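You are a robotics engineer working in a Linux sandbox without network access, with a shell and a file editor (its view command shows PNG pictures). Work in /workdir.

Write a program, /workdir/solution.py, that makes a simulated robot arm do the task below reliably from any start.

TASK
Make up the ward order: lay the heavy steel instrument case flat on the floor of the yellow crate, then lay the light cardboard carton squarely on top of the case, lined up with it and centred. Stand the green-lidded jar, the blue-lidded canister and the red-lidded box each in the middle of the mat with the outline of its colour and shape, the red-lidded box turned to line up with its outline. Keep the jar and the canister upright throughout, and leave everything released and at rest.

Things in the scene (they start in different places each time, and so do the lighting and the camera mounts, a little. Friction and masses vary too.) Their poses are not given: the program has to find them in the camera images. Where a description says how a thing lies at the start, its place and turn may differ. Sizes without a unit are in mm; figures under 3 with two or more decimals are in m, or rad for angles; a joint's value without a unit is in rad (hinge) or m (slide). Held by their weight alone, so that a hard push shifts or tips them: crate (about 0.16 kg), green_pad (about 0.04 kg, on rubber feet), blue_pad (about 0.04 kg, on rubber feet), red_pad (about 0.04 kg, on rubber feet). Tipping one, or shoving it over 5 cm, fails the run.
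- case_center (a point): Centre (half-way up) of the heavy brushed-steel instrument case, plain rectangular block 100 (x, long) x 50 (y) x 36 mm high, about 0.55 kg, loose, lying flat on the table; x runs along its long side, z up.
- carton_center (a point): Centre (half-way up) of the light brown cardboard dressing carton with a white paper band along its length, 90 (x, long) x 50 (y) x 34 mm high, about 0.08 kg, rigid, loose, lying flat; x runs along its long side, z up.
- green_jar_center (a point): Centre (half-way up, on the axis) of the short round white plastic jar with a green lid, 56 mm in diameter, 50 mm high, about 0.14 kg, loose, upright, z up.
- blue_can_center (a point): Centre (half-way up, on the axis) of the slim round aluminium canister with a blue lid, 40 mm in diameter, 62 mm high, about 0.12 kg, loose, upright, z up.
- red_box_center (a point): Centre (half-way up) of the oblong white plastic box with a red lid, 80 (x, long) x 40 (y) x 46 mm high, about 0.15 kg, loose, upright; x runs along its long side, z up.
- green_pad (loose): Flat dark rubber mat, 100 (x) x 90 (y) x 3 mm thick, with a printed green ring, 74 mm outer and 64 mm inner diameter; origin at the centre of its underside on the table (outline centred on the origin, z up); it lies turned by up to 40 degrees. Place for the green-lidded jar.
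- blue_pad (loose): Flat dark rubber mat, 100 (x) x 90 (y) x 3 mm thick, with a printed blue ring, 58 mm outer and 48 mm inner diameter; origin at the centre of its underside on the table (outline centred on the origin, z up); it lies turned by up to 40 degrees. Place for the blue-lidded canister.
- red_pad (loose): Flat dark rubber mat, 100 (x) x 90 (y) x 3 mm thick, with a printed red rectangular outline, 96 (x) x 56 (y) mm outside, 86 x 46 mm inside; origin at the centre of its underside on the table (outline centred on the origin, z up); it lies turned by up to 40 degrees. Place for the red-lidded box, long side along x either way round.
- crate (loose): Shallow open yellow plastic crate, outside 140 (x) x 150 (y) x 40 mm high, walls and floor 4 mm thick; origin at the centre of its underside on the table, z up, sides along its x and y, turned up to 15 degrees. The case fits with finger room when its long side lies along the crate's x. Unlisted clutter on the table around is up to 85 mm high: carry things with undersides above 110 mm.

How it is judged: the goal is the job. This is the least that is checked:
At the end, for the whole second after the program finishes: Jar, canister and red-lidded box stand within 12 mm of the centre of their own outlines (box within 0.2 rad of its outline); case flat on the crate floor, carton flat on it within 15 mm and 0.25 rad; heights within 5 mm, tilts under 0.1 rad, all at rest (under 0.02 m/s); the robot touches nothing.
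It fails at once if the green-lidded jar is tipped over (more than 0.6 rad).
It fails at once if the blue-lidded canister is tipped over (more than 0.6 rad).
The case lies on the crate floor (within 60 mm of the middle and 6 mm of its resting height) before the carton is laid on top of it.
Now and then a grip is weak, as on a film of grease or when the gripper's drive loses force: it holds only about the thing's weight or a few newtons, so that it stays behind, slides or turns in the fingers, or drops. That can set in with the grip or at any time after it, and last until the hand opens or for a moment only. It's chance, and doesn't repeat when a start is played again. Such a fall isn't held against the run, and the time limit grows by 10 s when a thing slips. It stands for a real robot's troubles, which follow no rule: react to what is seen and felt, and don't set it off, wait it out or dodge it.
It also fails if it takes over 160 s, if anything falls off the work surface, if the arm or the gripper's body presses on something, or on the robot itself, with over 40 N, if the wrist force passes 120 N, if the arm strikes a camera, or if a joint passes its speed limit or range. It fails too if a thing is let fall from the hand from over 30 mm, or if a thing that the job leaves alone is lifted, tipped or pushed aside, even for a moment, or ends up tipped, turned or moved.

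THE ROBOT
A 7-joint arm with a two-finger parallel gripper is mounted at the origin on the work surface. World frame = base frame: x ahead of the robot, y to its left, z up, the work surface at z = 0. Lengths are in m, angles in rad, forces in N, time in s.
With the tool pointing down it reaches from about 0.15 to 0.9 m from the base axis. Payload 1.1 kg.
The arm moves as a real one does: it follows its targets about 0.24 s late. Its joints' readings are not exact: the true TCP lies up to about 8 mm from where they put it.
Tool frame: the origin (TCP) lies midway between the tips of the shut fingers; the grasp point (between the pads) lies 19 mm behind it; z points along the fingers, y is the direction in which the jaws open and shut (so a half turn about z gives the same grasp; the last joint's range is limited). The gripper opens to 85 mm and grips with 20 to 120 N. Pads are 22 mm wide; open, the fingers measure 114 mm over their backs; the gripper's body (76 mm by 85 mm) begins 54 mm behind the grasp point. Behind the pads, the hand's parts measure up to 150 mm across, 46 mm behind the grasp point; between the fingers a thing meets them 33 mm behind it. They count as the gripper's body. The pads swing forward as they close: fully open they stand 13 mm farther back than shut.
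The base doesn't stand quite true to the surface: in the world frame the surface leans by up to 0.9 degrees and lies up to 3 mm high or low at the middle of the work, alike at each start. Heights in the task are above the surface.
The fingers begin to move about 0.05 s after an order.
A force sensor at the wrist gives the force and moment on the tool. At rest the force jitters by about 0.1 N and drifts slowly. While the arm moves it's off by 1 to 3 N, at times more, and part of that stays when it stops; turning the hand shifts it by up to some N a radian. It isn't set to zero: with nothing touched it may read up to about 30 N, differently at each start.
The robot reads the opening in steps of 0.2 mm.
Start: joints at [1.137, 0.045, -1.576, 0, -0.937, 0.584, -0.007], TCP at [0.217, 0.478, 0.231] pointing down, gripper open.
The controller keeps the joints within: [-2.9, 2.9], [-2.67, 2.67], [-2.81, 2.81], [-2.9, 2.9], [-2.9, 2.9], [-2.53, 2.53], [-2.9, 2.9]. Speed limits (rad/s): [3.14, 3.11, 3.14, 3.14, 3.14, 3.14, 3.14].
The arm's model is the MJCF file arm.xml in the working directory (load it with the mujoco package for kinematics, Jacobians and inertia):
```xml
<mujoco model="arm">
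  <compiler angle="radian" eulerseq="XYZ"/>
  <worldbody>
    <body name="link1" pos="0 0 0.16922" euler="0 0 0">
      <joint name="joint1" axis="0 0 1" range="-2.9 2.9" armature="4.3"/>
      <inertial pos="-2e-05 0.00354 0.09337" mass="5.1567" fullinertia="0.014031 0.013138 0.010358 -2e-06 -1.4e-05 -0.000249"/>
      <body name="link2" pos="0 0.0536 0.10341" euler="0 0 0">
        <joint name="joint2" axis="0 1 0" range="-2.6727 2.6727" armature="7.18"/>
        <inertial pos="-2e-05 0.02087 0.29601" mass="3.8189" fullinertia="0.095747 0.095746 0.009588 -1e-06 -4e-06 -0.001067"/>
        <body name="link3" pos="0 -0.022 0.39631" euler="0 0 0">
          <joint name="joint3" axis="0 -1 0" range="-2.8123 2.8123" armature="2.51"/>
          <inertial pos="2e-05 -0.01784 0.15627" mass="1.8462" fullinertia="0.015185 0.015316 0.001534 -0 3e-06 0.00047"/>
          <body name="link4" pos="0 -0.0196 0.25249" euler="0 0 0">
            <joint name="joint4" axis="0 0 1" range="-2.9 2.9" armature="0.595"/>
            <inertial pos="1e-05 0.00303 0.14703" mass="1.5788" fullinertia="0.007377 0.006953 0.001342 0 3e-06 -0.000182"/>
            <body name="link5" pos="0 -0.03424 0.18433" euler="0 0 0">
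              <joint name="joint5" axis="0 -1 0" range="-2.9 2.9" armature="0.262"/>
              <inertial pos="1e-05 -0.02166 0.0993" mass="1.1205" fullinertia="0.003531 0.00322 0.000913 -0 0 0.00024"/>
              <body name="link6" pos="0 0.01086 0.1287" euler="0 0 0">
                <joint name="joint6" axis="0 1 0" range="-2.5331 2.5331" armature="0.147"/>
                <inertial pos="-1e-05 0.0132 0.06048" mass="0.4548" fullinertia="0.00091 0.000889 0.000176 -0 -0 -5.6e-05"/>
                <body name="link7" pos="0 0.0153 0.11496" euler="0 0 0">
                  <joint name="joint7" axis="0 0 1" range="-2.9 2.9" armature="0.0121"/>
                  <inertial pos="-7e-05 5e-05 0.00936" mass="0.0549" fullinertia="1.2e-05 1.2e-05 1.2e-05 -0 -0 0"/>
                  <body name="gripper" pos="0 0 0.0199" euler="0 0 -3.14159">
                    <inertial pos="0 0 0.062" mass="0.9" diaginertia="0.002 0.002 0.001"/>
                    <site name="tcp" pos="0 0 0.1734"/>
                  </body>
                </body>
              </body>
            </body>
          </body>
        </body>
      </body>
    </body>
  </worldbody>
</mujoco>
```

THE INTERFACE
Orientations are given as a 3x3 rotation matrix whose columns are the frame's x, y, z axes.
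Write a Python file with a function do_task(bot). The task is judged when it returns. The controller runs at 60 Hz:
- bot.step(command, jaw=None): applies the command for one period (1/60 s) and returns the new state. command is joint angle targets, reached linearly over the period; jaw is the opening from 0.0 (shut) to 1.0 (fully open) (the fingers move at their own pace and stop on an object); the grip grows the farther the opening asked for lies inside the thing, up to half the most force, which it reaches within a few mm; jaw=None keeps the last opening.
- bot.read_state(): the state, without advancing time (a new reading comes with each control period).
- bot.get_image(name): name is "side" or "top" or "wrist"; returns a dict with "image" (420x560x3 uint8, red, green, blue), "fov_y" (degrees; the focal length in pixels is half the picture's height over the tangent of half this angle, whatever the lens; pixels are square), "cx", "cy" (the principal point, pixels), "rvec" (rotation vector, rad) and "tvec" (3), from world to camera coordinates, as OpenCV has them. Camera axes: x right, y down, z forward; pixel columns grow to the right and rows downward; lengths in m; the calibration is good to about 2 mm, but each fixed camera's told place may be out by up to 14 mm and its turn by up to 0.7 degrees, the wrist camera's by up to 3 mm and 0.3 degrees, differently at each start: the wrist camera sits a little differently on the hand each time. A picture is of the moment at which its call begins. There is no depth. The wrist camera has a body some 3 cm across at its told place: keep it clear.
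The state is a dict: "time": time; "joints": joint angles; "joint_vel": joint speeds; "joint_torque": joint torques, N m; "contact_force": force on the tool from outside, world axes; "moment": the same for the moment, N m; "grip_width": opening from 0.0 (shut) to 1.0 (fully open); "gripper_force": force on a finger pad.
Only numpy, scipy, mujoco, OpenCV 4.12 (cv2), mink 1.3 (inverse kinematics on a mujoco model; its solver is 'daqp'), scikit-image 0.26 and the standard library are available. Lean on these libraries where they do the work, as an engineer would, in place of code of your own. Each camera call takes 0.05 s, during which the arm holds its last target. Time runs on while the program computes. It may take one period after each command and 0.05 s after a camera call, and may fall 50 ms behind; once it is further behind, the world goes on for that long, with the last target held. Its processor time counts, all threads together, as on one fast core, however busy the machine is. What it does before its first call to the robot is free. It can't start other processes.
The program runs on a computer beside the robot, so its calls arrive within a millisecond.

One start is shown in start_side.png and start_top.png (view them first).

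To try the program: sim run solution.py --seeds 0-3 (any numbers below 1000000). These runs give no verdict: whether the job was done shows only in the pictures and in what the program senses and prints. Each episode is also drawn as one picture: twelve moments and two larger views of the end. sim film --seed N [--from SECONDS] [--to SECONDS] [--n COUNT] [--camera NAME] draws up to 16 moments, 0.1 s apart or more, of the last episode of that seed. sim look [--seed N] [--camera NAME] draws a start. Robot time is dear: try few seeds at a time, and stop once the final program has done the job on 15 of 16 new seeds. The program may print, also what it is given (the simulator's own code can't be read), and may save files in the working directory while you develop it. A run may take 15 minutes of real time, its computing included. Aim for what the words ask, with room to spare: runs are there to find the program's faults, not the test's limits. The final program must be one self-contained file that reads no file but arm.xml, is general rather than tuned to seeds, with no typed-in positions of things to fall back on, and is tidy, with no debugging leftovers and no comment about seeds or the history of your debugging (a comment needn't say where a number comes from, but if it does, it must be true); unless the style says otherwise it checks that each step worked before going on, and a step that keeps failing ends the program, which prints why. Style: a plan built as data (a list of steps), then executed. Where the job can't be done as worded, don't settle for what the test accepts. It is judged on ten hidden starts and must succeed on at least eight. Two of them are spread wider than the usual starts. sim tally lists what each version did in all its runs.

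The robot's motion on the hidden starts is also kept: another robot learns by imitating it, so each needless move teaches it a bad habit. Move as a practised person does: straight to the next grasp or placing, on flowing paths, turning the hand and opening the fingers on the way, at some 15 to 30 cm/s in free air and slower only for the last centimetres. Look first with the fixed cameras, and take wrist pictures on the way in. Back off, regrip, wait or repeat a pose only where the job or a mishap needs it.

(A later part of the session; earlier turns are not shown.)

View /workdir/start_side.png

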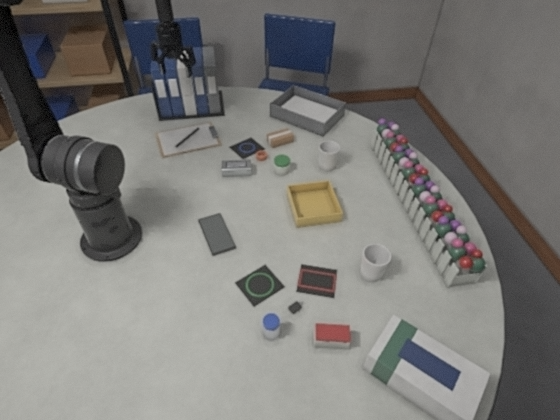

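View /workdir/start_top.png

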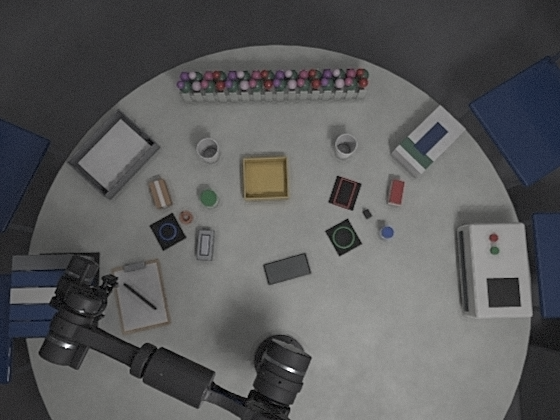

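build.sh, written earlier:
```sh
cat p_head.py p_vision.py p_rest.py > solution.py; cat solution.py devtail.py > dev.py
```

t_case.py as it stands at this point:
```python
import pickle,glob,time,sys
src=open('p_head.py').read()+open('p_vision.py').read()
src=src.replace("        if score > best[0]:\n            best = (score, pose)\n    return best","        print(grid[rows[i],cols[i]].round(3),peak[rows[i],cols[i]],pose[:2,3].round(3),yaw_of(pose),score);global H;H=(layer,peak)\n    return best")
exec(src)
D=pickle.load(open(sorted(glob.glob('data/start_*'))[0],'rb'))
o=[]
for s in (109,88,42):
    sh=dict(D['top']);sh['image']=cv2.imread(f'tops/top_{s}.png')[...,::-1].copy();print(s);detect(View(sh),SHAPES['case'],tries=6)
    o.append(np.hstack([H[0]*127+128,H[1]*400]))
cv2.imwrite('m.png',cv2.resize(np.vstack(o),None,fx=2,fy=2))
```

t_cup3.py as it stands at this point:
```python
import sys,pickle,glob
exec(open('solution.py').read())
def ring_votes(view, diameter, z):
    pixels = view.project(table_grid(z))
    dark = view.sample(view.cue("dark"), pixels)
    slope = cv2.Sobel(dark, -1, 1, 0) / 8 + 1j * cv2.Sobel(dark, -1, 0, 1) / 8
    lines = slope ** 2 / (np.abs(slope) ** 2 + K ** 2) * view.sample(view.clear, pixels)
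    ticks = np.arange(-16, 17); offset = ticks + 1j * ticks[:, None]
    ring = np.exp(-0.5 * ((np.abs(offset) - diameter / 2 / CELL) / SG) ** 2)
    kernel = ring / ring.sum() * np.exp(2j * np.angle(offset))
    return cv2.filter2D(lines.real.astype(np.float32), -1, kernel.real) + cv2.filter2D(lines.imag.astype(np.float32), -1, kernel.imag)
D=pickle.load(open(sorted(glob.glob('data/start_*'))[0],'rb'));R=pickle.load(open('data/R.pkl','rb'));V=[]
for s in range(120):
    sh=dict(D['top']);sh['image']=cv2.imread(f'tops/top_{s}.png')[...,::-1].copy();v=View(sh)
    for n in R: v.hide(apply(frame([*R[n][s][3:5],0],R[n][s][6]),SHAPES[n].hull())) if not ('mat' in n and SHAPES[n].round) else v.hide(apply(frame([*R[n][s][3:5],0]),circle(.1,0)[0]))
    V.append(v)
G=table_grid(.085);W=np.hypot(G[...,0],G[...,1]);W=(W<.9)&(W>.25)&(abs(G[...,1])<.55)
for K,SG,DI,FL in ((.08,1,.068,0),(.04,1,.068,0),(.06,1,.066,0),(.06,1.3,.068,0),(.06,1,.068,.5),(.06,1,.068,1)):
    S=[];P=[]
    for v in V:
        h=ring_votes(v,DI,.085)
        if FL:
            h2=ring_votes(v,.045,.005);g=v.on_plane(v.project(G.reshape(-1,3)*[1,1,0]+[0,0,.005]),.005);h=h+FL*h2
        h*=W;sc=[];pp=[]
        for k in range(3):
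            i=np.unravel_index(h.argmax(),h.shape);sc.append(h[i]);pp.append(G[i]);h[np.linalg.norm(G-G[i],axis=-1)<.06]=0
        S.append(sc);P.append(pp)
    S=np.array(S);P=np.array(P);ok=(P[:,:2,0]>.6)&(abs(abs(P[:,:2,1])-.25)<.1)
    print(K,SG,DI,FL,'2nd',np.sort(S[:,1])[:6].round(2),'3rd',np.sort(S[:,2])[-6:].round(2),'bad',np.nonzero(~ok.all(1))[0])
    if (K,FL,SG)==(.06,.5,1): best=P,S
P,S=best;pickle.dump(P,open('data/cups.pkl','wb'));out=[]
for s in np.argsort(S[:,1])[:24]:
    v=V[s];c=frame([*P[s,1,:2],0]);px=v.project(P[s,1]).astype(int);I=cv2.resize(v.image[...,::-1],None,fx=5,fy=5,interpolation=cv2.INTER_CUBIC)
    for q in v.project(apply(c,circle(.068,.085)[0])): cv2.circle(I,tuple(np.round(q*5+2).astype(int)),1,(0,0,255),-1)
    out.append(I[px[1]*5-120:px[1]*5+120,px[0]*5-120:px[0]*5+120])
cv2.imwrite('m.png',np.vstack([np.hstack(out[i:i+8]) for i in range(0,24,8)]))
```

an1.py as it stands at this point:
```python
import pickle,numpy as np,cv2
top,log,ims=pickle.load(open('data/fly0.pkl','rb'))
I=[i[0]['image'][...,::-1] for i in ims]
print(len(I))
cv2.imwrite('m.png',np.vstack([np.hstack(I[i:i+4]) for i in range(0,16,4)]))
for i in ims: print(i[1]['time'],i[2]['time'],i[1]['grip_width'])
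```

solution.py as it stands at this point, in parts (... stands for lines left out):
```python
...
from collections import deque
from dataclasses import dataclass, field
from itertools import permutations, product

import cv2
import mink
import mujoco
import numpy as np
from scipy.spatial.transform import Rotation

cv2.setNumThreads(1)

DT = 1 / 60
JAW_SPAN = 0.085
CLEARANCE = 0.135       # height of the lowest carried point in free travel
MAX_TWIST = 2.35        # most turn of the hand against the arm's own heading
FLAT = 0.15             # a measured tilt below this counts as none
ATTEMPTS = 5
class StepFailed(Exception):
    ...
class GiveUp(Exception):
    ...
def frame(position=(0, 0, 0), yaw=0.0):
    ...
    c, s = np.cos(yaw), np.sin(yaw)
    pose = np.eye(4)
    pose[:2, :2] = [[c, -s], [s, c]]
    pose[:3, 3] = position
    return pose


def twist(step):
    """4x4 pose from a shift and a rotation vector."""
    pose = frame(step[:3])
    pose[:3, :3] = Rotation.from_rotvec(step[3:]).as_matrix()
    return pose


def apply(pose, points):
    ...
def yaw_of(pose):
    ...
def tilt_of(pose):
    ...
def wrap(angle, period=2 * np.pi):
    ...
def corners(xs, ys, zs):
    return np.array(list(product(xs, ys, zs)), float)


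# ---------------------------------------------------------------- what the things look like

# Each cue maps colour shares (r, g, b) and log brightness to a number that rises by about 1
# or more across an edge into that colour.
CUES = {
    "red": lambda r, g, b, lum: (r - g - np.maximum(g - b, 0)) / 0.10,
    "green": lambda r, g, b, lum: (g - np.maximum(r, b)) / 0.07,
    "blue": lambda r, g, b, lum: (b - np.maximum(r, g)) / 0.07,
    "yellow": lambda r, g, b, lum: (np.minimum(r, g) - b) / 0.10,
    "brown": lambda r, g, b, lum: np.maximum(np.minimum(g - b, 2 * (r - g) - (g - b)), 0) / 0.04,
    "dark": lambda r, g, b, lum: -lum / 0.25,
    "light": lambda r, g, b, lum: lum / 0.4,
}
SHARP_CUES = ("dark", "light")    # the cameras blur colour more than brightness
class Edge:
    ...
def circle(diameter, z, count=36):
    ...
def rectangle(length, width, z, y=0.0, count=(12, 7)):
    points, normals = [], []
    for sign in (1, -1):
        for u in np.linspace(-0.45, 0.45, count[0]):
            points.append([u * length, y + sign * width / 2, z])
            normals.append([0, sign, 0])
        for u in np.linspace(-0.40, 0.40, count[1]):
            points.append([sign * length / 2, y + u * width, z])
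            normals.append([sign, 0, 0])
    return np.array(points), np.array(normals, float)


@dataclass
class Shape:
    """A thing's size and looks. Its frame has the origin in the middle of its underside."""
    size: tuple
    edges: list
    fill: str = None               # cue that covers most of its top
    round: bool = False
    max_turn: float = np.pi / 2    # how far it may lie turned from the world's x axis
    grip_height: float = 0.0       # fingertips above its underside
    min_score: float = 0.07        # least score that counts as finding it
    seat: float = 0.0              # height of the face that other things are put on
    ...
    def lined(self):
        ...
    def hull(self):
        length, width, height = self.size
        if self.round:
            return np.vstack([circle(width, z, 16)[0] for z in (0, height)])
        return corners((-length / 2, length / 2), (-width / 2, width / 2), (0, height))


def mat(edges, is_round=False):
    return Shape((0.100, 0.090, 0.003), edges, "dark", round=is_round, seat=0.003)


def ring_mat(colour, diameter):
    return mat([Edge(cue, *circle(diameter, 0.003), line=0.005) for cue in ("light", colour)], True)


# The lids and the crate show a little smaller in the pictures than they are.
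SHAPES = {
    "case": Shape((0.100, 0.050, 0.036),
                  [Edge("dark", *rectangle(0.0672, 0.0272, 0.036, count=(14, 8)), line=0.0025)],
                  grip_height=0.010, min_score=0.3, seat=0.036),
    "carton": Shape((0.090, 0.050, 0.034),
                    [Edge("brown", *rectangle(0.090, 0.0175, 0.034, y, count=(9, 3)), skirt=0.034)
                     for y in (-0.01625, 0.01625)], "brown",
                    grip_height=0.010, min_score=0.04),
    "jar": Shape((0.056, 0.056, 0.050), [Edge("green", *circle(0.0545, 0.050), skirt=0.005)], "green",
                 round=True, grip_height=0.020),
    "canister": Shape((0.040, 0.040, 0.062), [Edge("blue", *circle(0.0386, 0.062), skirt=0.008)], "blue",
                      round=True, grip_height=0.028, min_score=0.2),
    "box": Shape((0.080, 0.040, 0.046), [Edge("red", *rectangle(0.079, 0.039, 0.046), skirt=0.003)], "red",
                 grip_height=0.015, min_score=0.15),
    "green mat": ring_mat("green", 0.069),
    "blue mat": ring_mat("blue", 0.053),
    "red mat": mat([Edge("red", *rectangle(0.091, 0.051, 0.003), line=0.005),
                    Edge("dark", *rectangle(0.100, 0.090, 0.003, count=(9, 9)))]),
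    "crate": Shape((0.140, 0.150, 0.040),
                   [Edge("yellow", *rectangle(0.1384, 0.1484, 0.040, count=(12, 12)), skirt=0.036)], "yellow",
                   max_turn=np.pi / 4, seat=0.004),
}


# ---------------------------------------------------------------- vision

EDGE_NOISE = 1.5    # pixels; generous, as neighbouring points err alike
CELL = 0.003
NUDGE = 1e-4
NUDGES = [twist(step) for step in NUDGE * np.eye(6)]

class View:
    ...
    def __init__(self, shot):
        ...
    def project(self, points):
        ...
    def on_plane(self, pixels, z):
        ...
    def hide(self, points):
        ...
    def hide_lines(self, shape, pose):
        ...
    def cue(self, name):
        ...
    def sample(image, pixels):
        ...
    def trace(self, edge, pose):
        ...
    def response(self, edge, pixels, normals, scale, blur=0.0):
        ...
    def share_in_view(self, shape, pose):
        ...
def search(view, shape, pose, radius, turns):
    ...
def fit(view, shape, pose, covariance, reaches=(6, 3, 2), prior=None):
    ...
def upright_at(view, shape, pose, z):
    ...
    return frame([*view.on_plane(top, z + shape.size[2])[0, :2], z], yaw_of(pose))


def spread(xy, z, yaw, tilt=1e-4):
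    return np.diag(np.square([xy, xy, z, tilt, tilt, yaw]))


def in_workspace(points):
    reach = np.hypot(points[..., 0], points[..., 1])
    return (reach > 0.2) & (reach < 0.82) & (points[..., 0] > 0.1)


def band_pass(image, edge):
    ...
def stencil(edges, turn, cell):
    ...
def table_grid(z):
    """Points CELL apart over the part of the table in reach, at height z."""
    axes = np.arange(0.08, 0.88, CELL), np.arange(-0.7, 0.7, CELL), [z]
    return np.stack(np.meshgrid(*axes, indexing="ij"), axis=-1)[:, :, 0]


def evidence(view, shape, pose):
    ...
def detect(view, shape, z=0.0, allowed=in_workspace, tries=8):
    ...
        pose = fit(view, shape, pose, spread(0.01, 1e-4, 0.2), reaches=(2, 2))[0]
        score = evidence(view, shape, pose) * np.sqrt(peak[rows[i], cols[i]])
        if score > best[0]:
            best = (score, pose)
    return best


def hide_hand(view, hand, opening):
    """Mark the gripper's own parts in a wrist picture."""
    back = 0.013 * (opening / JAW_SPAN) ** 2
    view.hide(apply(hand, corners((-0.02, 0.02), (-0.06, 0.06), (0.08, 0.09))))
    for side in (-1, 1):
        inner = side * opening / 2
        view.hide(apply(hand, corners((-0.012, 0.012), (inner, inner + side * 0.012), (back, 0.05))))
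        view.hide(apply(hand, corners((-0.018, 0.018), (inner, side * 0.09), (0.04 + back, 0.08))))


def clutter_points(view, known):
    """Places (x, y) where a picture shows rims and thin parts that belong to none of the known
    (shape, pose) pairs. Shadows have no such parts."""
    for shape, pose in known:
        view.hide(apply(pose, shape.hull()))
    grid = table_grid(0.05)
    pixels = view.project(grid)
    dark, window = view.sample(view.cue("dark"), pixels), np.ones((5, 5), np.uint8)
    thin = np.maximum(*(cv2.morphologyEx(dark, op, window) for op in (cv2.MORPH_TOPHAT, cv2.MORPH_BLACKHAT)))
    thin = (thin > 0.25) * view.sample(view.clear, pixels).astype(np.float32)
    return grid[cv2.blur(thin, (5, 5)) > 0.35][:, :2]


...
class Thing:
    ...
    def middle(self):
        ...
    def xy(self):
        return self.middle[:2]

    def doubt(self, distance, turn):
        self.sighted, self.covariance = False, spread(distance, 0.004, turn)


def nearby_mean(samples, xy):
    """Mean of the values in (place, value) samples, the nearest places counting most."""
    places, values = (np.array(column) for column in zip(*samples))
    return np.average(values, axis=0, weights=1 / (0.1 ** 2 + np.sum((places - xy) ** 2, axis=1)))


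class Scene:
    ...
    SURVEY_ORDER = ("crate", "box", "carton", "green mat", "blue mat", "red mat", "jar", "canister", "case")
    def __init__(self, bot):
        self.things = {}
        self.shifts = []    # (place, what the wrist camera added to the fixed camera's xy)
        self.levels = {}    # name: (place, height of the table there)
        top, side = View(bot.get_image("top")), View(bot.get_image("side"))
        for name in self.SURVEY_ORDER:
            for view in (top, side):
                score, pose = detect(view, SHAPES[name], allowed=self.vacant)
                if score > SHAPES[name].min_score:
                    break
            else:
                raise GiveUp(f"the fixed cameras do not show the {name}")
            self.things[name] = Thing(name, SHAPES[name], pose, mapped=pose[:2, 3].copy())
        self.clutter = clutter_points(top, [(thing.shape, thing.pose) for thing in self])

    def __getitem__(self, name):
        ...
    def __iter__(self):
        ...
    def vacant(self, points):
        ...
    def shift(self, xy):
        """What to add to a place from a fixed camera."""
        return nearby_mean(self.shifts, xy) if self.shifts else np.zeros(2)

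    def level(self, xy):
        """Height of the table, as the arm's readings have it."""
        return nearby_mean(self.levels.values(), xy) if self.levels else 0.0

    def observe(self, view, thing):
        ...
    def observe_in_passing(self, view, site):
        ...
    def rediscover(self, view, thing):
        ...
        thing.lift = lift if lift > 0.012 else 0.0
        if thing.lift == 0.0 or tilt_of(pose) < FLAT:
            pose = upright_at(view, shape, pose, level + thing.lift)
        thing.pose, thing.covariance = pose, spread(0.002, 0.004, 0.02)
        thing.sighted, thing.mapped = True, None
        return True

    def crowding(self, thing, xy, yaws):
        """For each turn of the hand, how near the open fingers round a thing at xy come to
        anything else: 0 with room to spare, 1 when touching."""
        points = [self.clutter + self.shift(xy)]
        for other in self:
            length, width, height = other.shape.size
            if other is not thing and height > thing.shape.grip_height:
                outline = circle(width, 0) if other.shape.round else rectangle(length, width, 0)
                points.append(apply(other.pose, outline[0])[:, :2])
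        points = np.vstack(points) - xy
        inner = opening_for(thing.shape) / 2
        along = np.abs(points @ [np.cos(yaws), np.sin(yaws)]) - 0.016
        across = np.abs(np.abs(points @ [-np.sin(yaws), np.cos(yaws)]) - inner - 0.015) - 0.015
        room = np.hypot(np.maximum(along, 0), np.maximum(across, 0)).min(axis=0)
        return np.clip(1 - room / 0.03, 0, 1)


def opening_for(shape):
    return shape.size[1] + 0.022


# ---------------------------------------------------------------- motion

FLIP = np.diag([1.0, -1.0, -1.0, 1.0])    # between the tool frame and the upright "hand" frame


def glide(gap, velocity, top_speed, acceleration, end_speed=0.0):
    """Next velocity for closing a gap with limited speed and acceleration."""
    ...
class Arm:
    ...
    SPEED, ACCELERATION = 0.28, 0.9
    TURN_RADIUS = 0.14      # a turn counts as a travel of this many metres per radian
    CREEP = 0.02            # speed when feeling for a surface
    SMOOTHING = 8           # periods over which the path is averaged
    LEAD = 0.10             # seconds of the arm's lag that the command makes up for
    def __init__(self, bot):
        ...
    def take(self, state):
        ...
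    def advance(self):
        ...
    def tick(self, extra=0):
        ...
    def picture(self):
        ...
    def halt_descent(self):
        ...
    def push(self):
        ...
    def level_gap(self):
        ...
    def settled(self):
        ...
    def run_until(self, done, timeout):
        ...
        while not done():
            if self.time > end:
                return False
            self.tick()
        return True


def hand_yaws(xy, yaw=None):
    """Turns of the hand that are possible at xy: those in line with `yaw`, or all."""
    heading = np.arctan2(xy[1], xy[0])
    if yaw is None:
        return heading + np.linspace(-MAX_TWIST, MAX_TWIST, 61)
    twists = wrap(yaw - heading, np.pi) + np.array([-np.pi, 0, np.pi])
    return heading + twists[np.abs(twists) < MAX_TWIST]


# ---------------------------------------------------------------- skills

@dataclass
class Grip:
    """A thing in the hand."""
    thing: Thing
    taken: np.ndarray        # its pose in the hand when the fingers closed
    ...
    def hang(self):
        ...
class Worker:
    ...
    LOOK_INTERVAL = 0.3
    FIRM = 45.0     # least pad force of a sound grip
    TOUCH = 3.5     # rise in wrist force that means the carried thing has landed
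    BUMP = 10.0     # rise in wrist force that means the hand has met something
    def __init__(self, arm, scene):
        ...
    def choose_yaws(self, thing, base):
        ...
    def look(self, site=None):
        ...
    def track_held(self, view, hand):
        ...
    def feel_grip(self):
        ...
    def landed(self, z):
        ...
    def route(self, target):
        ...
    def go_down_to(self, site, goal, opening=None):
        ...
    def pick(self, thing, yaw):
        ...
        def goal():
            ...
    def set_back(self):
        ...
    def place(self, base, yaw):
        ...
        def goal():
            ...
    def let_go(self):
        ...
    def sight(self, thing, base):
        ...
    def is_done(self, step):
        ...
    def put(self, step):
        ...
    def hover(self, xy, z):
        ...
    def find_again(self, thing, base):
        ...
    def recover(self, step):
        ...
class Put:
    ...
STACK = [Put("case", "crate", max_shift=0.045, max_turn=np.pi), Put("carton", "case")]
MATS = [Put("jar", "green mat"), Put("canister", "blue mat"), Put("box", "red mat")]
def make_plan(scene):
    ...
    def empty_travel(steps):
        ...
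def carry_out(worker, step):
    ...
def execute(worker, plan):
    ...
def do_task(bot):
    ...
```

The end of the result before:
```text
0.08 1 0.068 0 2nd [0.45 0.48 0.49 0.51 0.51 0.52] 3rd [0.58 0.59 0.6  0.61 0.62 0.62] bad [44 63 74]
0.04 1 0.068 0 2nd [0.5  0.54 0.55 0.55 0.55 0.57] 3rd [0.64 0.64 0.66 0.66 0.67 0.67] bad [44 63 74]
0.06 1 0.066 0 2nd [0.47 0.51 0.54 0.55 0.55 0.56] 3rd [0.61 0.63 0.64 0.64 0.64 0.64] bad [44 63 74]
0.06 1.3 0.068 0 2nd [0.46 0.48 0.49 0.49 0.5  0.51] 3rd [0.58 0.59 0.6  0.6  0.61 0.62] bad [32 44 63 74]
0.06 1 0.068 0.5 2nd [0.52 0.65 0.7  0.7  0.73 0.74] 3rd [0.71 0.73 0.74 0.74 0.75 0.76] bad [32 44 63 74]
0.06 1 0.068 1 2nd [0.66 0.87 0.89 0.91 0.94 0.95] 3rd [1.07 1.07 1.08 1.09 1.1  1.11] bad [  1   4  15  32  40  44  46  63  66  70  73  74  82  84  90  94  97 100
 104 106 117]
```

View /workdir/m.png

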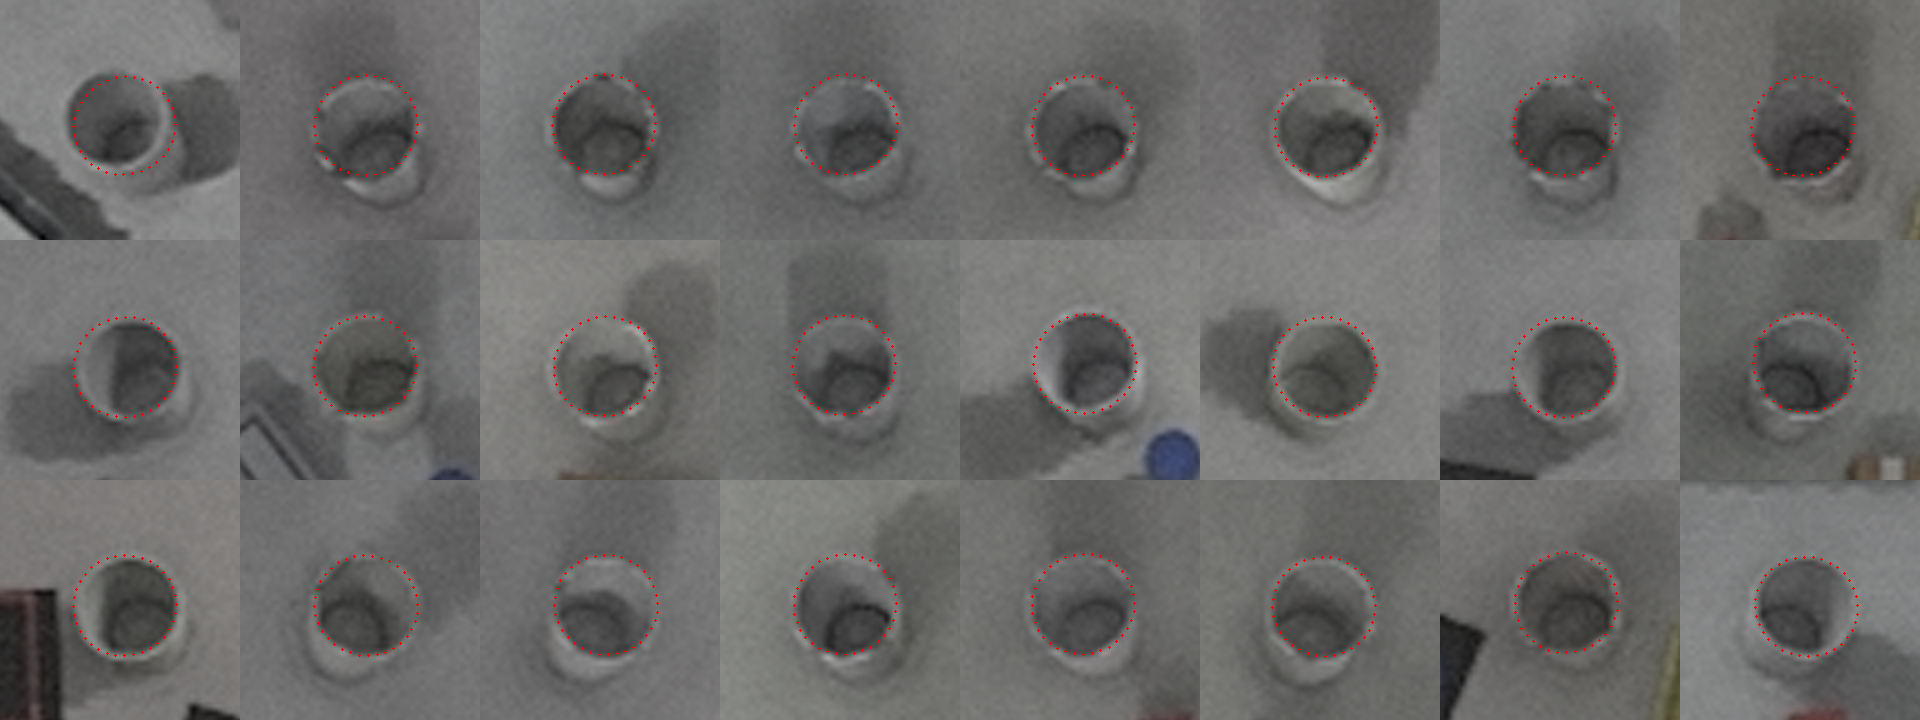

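```bash
cd /workdir; cat > t_v.py <<'E'
import sys,pickle,glob
exec(open('solution.py').read())
D=pickle.load(open(sorted(glob.glob('data/start_*'))[0],'rb'));P=pickle.load(open('data/cups.pkl','rb'));out=[]
print(np.round(P[:,2,:2],2)[:40].tolist())
for s in (44,63,74):
    sh=dict(D['top']);sh['image']=cv2.imread(f'tops/top_{s}.png')[...,::-1].copy();v=View(sh);I=sh['image'][...,::-1].copy()
    for k,p in enumerate(P[s]): cv2.circle(I,tuple(v.project(p).astype(int)),14,(0,0,255) if k==2 else (255,255,0),1)
    out.append(I)
top,l2,im0=pickle.load(open('data/fly0.pkl','rb'));log,ims,ev=pickle.load(open('data/run_607226069963.pkl','rb'))
cv2.imwrite('m.png',np.vstack([np.hstack(out),np.hstack([i['image'][...,::-1] for i in (im0[7][0],im0[10][0],ims[3][1])])]))
E
python t_v.py
```

View /workdir/m.png

```text
[[0.76, 0.17], [0.49, 0.33], [0.71, 0.14], [0.72, 0.14], [0.47, 0.3], [0.53, 0.29], [0.74, -0.25], [0.61, 0.18], [0.75, -0.14], [0.33, 0.27], [0.46, 0.38], [0.75, -0.17], [0.67, -0.14], [0.68, -0.25], [0.39, 0.38], [0.54, 0.3], [0.58, 0.19], [0.78, 0.19], [0.78, -0.29], [0.71, -0.11], [0.77, -0.12], [0.31, -0.05], [0.46, 0.34], [0.7, -0.2], [0.73, 0.2], [0.65, -0.17], [0.32, 0.01], [0.61, 0.19], [0.46, 0.32], [0.67, 0.19], [0.71, -0.11], [0.71, -0.17], [0.3, 0.04], [0.29, 0.04], [0.66, -0.2], [0.73, -0.19], [0.6, 0.25], [0.6, -0.36], [0.66, -0.2], [0.65, -0.16]]
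```

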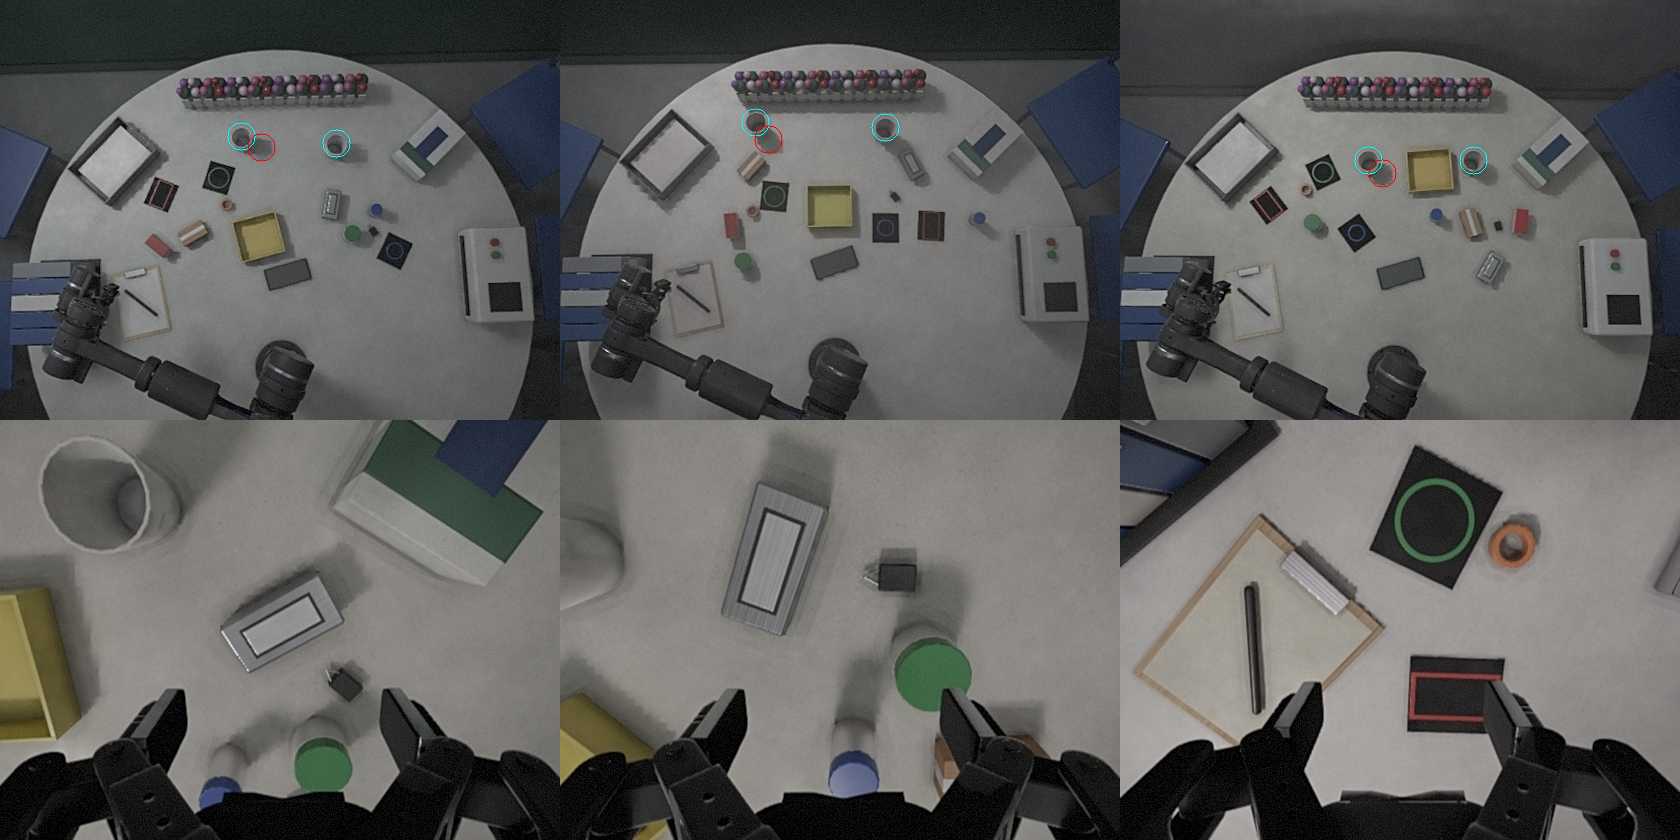

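```bash
cd /workdir; python - <<'E'
s=open('p_vision.py').read()
s=s.replace('''    "dark": lambda''','''    "orange": lambda r, g, b, lum: np.minimum(r - g, 2 * (g - b)) / 0.08,
    "dark": lambda''')
s=s.replace('''max_turn=np.pi / 4, seat=0.004),
}
''','''max_turn=np.pi / 4, seat=0.004),
}

# Loose clutter that can stand close to the things of the job.
CUP = Shape((0.071, 0.071, 0.085), [], round=True)
TAPE = Shape((0.040, 0.040, 0.023), [Edge("orange", *circle(0.038, 0.022), skirt=0.022)], "orange",
             round=True, min_score=0.06)
CLIP = Shape((0.044, 0.044, 0.016), [Edge("dark", *circle(0.028, 0.015), skirt=0.015)], "dark",
             round=True, min_score=0.45)
FURNITURE_HEIGHT = 0.065
''')
i=s.index('def clutter_points(')
s=s[:i]+'''def find_cups(view, count=2):
    """Poses of the cups, by their rims: rings of edges of either sign."""
    grid = table_grid(CUP.size[2])
    pixels = view.project(grid)
    dark = view.sample(view.cue("dark"), pixels)
    slope = (cv2.Sobel(dark, -1, 1, 0) + 1j * cv2.Sobel(dark, -1, 0, 1)) / 8
    lines = slope ** 2 / (np.abs(slope) ** 2 + 0.06 ** 2) * view.sample(view.clear, pixels)
    ticks = np.arange(-16, 17)
    offsets = ticks + 1j * ticks[:, None]
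    ring = np.exp(-0.5 * (np.abs(offsets) - (CUP.size[0] / 2 - 0.002) / CELL) ** 2)
    kernel = ring / ring.sum() * np.exp(2j * np.angle(offsets))
    votes = sum(cv2.filter2D(np.float32(part(lines)), -1, part(kernel)) for part in (np.real, np.imag))
    votes *= in_workspace(grid, margin=0.07) & (np.abs(grid[..., 1]) < 0.55)
    cups = []
    for _ in range(count):
        spot = grid[np.unravel_index(votes.argmax(), votes.shape)]
        cups.append(frame([*spot[:2], 0]))
        votes[np.linalg.norm(grid - spot, axis=-1) < CUP.size[0]] = 0
    return cups


def find_furniture(view):
    """Places (x, y) where the unhidden part of a picture shows the rims of something large.
    Shadows have no rims."""
    grid = table_grid(FURNITURE_HEIGHT / 2)
    pixels = view.project(grid)
    dark, window = view.sample(view.cue("dark"), pixels), np.ones((5, 5), np.uint8)
    thin = np.maximum(*(cv2.morphologyEx(dark, op, window) for op in (cv2.MORPH_TOPHAT, cv2.MORPH_BLACKHAT)))
    thin = (thin > 0.25) * view.sample(view.clear, pixels).astype(np.float32)
    _, labels, stats, _ = cv2.connectedComponentsWithStats(np.uint8(cv2.blur(thin, (5, 5)) > 0.35))
    large = stats[:, [cv2.CC_STAT_WIDTH, cv2.CC_STAT_HEIGHT]].max(axis=1) * CELL > 0.06
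    return grid[large[labels] & (labels > 0)][:, :2]


'''
s=s.replace('''def in_workspace(points):''','''def in_workspace(points, margin=0.0):''').replace('reach < 0.82)','reach < 0.82 + margin)').replace('np.arange(0.08, 0.88, CELL)','np.arange(0.08, 0.92, CELL)')
s=s.replace('''            return np.vstack([circle(width, z, 16)[0] for z in (0, height)])
        return corners((-length / 2, length / 2), (-width / 2, width / 2), (0, height))
''','''            return np.vstack([circle(width, z, 16)[0] for z in (0, height)])
        return corners((-length / 2, length / 2), (-width / 2, width / 2), (0, height))

    def distance(self, points):
        """How far points in its frame are outside it (negative inside)."""
        length, width, height = self.size
        if self.round:
            aside = np.hypot(points[..., 0], points[..., 1]) - width / 2
        else:
            aside = np.maximum(np.abs(points[..., 0]) - length / 2, np.abs(points[..., 1]) - width / 2)
        if self.wall:
            aside = np.maximum(aside, -aside - self.wall)
        return np.maximum(aside, points[..., 2] - height)
''').replace('''    seat: float = 0.0 ''','''    wall: float = 0.0              # thickness of its walls, if it is hollow
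    seat: float = 0.0 ''').replace('max_turn=np.pi / 4, seat=0.004','max_turn=np.pi / 4, wall=0.004, seat=0.004')
open('p_vision.py','w').write(s)

h=open('p_head.py').read()
h=h.replace('''def twist(step):''','''def leaning(pitch):
    """4x4 pose turned about y, the direction in which the jaws move."""
    c, s = np.cos(pitch), np.sin(pitch)
    return np.array([[c, 0, s, 0], [0, 1, 0, 0], [-s, 0, c, 0], [0, 0, 0, 1]])


def twist(step):''').replace('from scipy.spatial.transform','from scipy.spatial import cKDTree\nfrom scipy.spatial.transform')
open('p_head.py','w').write(h)

s=open('p_rest.py').read()
s=s.replace('''        self.clutter = clutter_points(top, [(thing.shape, thing.pose) for thing in self])
''','''        self.clutter, self.furniture = self.survey_clutter(top)

    def survey_clutter(self, view):
        """The loose clutter as (shape, pose) pairs, and points on everything else that stands about."""
        for thing in self:
            flat = thing.shape.size[2] < 0.01
            view.hide(apply(thing.pose, circle(0.135, 0)[0] if flat and thing.shape.round else thing.shape.hull()))
        clutter = []
        for shape in (TAPE, CLIP):
            score, pose = detect(view, shape, allowed=self.vacant)
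            if score > shape.min_score:
                clutter.append((shape, pose))
                view.hide(apply(pose, shape.hull()))
        for pose in find_cups(view):
            clutter.append((CUP, pose))
            view.hide(apply(pose, CUP.hull()))
        return clutter, find_furniture(view)
''')
s=s.replace('''def nearby_mean(samples, xy):
    """Mean of the values in (place, value) samples, the nearest places counting most."""''','''def nearby_mean(samples, xy, near):
    """Mean of the values in (place, value) samples; places farther than `near` count ever less."""''').replace('1 / (0.1 ** 2 + np.sum((places','1 / (near ** 2 + np.sum((places').replace('nearby_mean(self.shifts, xy)','nearby_mean(self.shifts, xy, 0.04)').replace('nearby_mean(self.levels.values(), xy)','nearby_mean(self.levels.values(), xy, 0.1)')
i=s.index('    def crowding(');j=s.index('# ---------------------------------------------------------------- motion')
s=s[:i]+'''    def crowding(self, points, site, ignore):
        """How far each set of hand points (... x points x 3) round a site falls short of
        keeping ROOM from everything else: 0 with room to spare, about 1 when touching."""
        offset = frame([*self.shift(site.xy), self.level(site.xy)])
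        solids = [(shape, offset @ pose) for shape, pose in self.clutter]
        solids += [(other.shape, other.pose) for other in self if other not in ignore and other.shape.size[2] > 0.01]
        room = np.full(points.shape[:-1], ROOM)
        for shape, pose in solids:
            if np.linalg.norm(pose[:2, 3] - site.xy) < 0.11 + np.hypot(*shape.size[:2]) / 2:
                room = np.minimum(room, shape.distance(apply(np.linalg.inv(pose), points)))
        shortfall = (1 - room.min(axis=-1) / ROOM) ** 2
        furniture = self.furniture + offset[:2, 3]
        furniture = furniture[np.linalg.norm(furniture - site.xy, axis=1) < 0.1]
        if len(furniture):    # its height is a guess, so it counts for less
            low = points[..., 2] < offset[2, 3] + FURNITURE_HEIGHT
            room = np.full(points.shape[:-1], ROOM)
            room[low] = cKDTree(furniture[::2]).query(points[low][:, :2], distance_upper_bound=ROOM)[0]
            shortfall += 0.15 * (1 - np.minimum(room.min(axis=-1), ROOM) / ROOM) ** 2
        return shortfall


# ---------------------------------------------------------------- choosing a grasp

ROOM = 0.009    # wanted between the hand and anything else


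def hand_outline(opening):
    """Points on the outside of the hand, in the hand frame."""
    inner, back = opening / 2, finger_setback(opening)
    finger = [(0.011, inner, back), (0.011, inner + 0.009, back), (0.012, inner + 0.0145, back + 0.012),
              (0.014, inner + 0.0145, back + 0.032), (0.014, inner + 0.0235, back + 0.040),
              (0.014, inner + 0.0325, back + 0.047), (0.014, inner + 0.0325, back + 0.060)]
    rings = finger + [(0.019, inner + 0.012, back + 0.045), (0.02, 0.068, 0.085), (0.038, 0.0425, 0.073)]
    camera = corners((0.06, 0.09), (-0.015, 0.015), (0.127,))
    return np.vstack([corners((-x, 0, x), (-y, y), (z,)) for x, y, z in rings] + [camera])


@dataclass
class Grasp:
    """A way to hold a thing that lies along the hand's x axis."""
    opening: float       # of the fingers before and after
    tips: np.ndarray     # where the fingertips go, from the middle of the thing's underside
    pitch: float         # lean of the hand
    cost: float          # how much it is disliked

    def outline(self):
        return apply(frame(self.tips) @ leaning(self.pitch), hand_outline(self.opening))


def grasps_for(shape):
    """The plain grasp, and its variations for tight places."""
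    slides = [0] if shape.round else [0, 0.008, -0.008, 0.016, -0.016]
    pitches = [0] if shape.round else [0, 0.25, -0.25, 0.5, -0.5]
    grasps = []
    for spare, rise, slide, pitch in product((0.022, 0.013), (0, 0.005, 0.009), slides, pitches):
        tips = [slide - 0.016 * np.sin(pitch), 0, shape.grip_height + rise + 0.004 * abs(np.sin(pitch))]
        cost = 15 * (0.022 - spare) + 2500 * rise ** 2 + 1500 * slide ** 2 + 0.4 * abs(pitch) + pitch ** 2
        grasps.append(Grasp(shape.size[1] + spare, np.array(tips), pitch, cost))
    return grasps, np.array([grasp.outline() for grasp in grasps])


GRASPS = {name: grasps_for(shape) for name, shape in SHAPES.items() if shape.grip_height}


def hand_yaws(xy, yaw=None):
    """Turns of the hand that are possible at xy: those in line with `yaw`, or all."""
    heading = np.arctan2(xy[1], xy[0])
    if yaw is None:
        return heading + np.linspace(-MAX_TWIST, MAX_TWIST, 47)
    twists = wrap(yaw - heading, np.pi) + np.array([-np.pi, 0, np.pi])
    return heading + twists[np.abs(twists) < MAX_TWIST]


def choose_grasp(scene, thing, base, yaw_now):
    """A grasp and the hand's turns for taking and for placing: room all round, and little turning."""
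    grasps, outlines = GRASPS[thing.name]
    options = []
    for site, z in ((thing, thing.pose[2, 3]), (base, base.pose[2, 3] + base.shape.seat)):
        yaws = hand_yaws(site.xy, None if thing.shape.round else yaw_of(site.pose))
        points = np.stack([apply(frame([*site.xy, z], yaw), outlines) for yaw in yaws], axis=1)
        twisting = 0.15 * (yaws - np.arctan2(site.xy[1], site.xy[0])) ** 2
        options.append((yaws, twisting + 8 * scene.crowding(points, site, ignore=[thing])))
    (first, first_cost), (second, second_cost) = options
    turning = 1.1 * np.abs(first - yaw_now)[:, None] + np.abs(second - first[:, None])
    total = (np.array([grasp.cost for grasp in grasps])[:, None, None] + 0.3 * turning
             + first_cost[:, :, None] + second_cost[:, None, :])
    k, i, j = np.unravel_index(np.argmin(total), total.shape)
    return grasps[k], first[i], second[j]


'''+s[j:]
s=s.replace('twisting = 0.15 *','twisting = 0.045 *')
i=s.index('def hand_yaws(',s.index('class Arm'));j=s.index('# ---------------------------------------------------------------- skills');s=s[:i]+s[j:]
open('p_rest.py','w').write(s)
s=open('p_vision.py').read()
s=s.replace('''def hide_hand(''','''def finger_setback(opening):
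    """How far the pads stand back from where they are when shut."""
    return 0.013 * (opening / JAW_SPAN) ** 2.5


def hide_hand(''').replace('back = 0.013 * (opening / JAW_SPAN) ** 2\n','back = finger_setback(opening)\n')
open('p_vision.py','w').write(s)
E
sh build.sh; cat > t_plan.py <<'E'
import sys,pickle,glob,time
exec(open('solution.py').read())
D=pickle.load(open(sorted(glob.glob('data/start_*'))[0],'rb'))
class B:
    def get_image(self,n): return sh
out=[];T=[];TS=[]
for s in range(int(sys.argv[1]),int(sys.argv[2])):
    sh=dict(D['top']);sh['image']=cv2.imread(f'tops/top_{s}.png')[...,::-1].copy();t=time.process_time()
    try: sc=Scene(B())
    except GiveUp as e: print(s,e);continue
    TS.append(time.process_time()-t);yaw=1.14;v=View(sh);I=cv2.resize(sh['image'][...,::-1],None,fx=3,fy=3,interpolation=cv2.INTER_CUBIC)
    def dots(p,c):
        for q in v.project(p): cv2.circle(I,tuple(np.round(q*3+1).astype(int)),1,c,-1)
    dots(np.c_[sc.furniture,np.full(len(sc.furniture),.03)][::3],(0,160,255))
    for S,p in sc.clutter: dots(apply(p,S.hull()),(0,255,0))
    for st in make_plan(sc):
        th,ba=sc[st.thing],sc[st.onto];t=time.process_time();g,y1,y2=choose_grasp(sc,th,ba,yaw);T.append(time.process_time()-t);yaw=y2
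        c=[];pts=[]
        for site,z,y in((th,0,y1),(ba,ba.pose[2,3]+ba.shape.seat,y2)):
            P=apply(frame([*site.xy,z],y),g.outline());pts.append((P,site));F=sc.furniture;a=sc.crowding(P[None],site,[th])[0];sc.furniture=F[:0];b=sc.crowding(P[None],site,[th])[0];sc.furniture=F;c+=[9*(1-np.sqrt(b)),a-b]
        if g.cost>.14 or min(c[::2])<6 or max(c[1::2])>.05:
            print(s,st.thing,'open %.0f'%((g.opening-th.shape.size[1])*1e3),'tips',(g.tips*1e3).round(),'pitch',g.pitch,'room/furn',np.round(c,2))
            J=I.copy();P,site=pts[0] if (c[0]<8.9 or c[1]>0 or (c[2]>8.9 and c[3]==0)) else pts[1];dots(P,(255,255,0));px=(v.project(site.middle)*3).astype(int);K=I[px[1]-120:px[1]+120,px[0]-120:px[0]+120].copy();cv2.putText(K,f'{s} {st.thing} {g.pitch}',(3,15),0,.5,(0,255,255));out.append(K);I=J
        th.pose=frame([*ba.xy,ba.pose[2,3]+ba.shape.seat],yaw_of(ba.pose))
print('ms',np.mean(T)*1e3,np.max(T)*1e3,'survey',np.mean(TS))
while len(out)%8: out.append(out[0]*0)
cv2.imwrite('m.png',np.vstack([np.hstack(out[i:i+8]) for i in range(0,len(out),8)]))
E
OPENBLAS_NUM_THREADS=1 python t_plan.py 0 120
```

View /workdir/m.png

```text
6 case open 13 tips [-8.  0. 12.] pitch -0.5 room/furn [2.08 0.   9.   0.  ]
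7 case open 13 tips [ 8.  0. 10.] pitch 0 room/furn [8.73 0.   9.   0.  ]
19 carton open 22 tips [ 4.  0. 16.] pitch 0.25 room/furn [9. 0. 9. 0.]
19 box open 22 tips [ 4.  0. 16.] pitch -0.25 room/furn [9. 0. 9. 0.]
23 case open 13 tips [ 0.  0. 15.] pitch 0 room/furn [9. 0. 9. 0.]
33 carton open 13 tips [ 0.  0. 15.] pitch 0 room/furn [7.53 0.   9.   0.  ]
43 carton open 13 tips [-8.  0. 10.] pitch 0 room/furn [9. 0. 9. 0.]
48 box open 22 tips [-0.  0. 17.] pitch -0.5 room/furn [7.95 0.   9.   0.  ]
50 carton open 13 tips [ 8.  0. 12.] pitch 0.5 room/furn [5.6 0.  9.  0. ]
53 box open 13 tips [ 8.  0. 15.] pitch 0 room/furn [8.86 0.   9.   0.  ]
62 carton open 13 tips [ 0.  0. 19.] pitch 0 room/furn [9.   0.01 9.   0.  ]
67 box open 13 tips [ 0.  0. 20.] pitch 0 room/furn [8.99 0.   9.   0.  ]
71 carton open 22 tips [ 8.  0. 12.] pitch 0.5 room/furn [9. 0. 9. 0.]
100 carton open 22 tips [-8.  0. 12.] pitch -0.5 room/furn [9. 0. 9. 0.]
ms 2.3982161483331432 4.555264000000392 survey 0.8859637984833331
```

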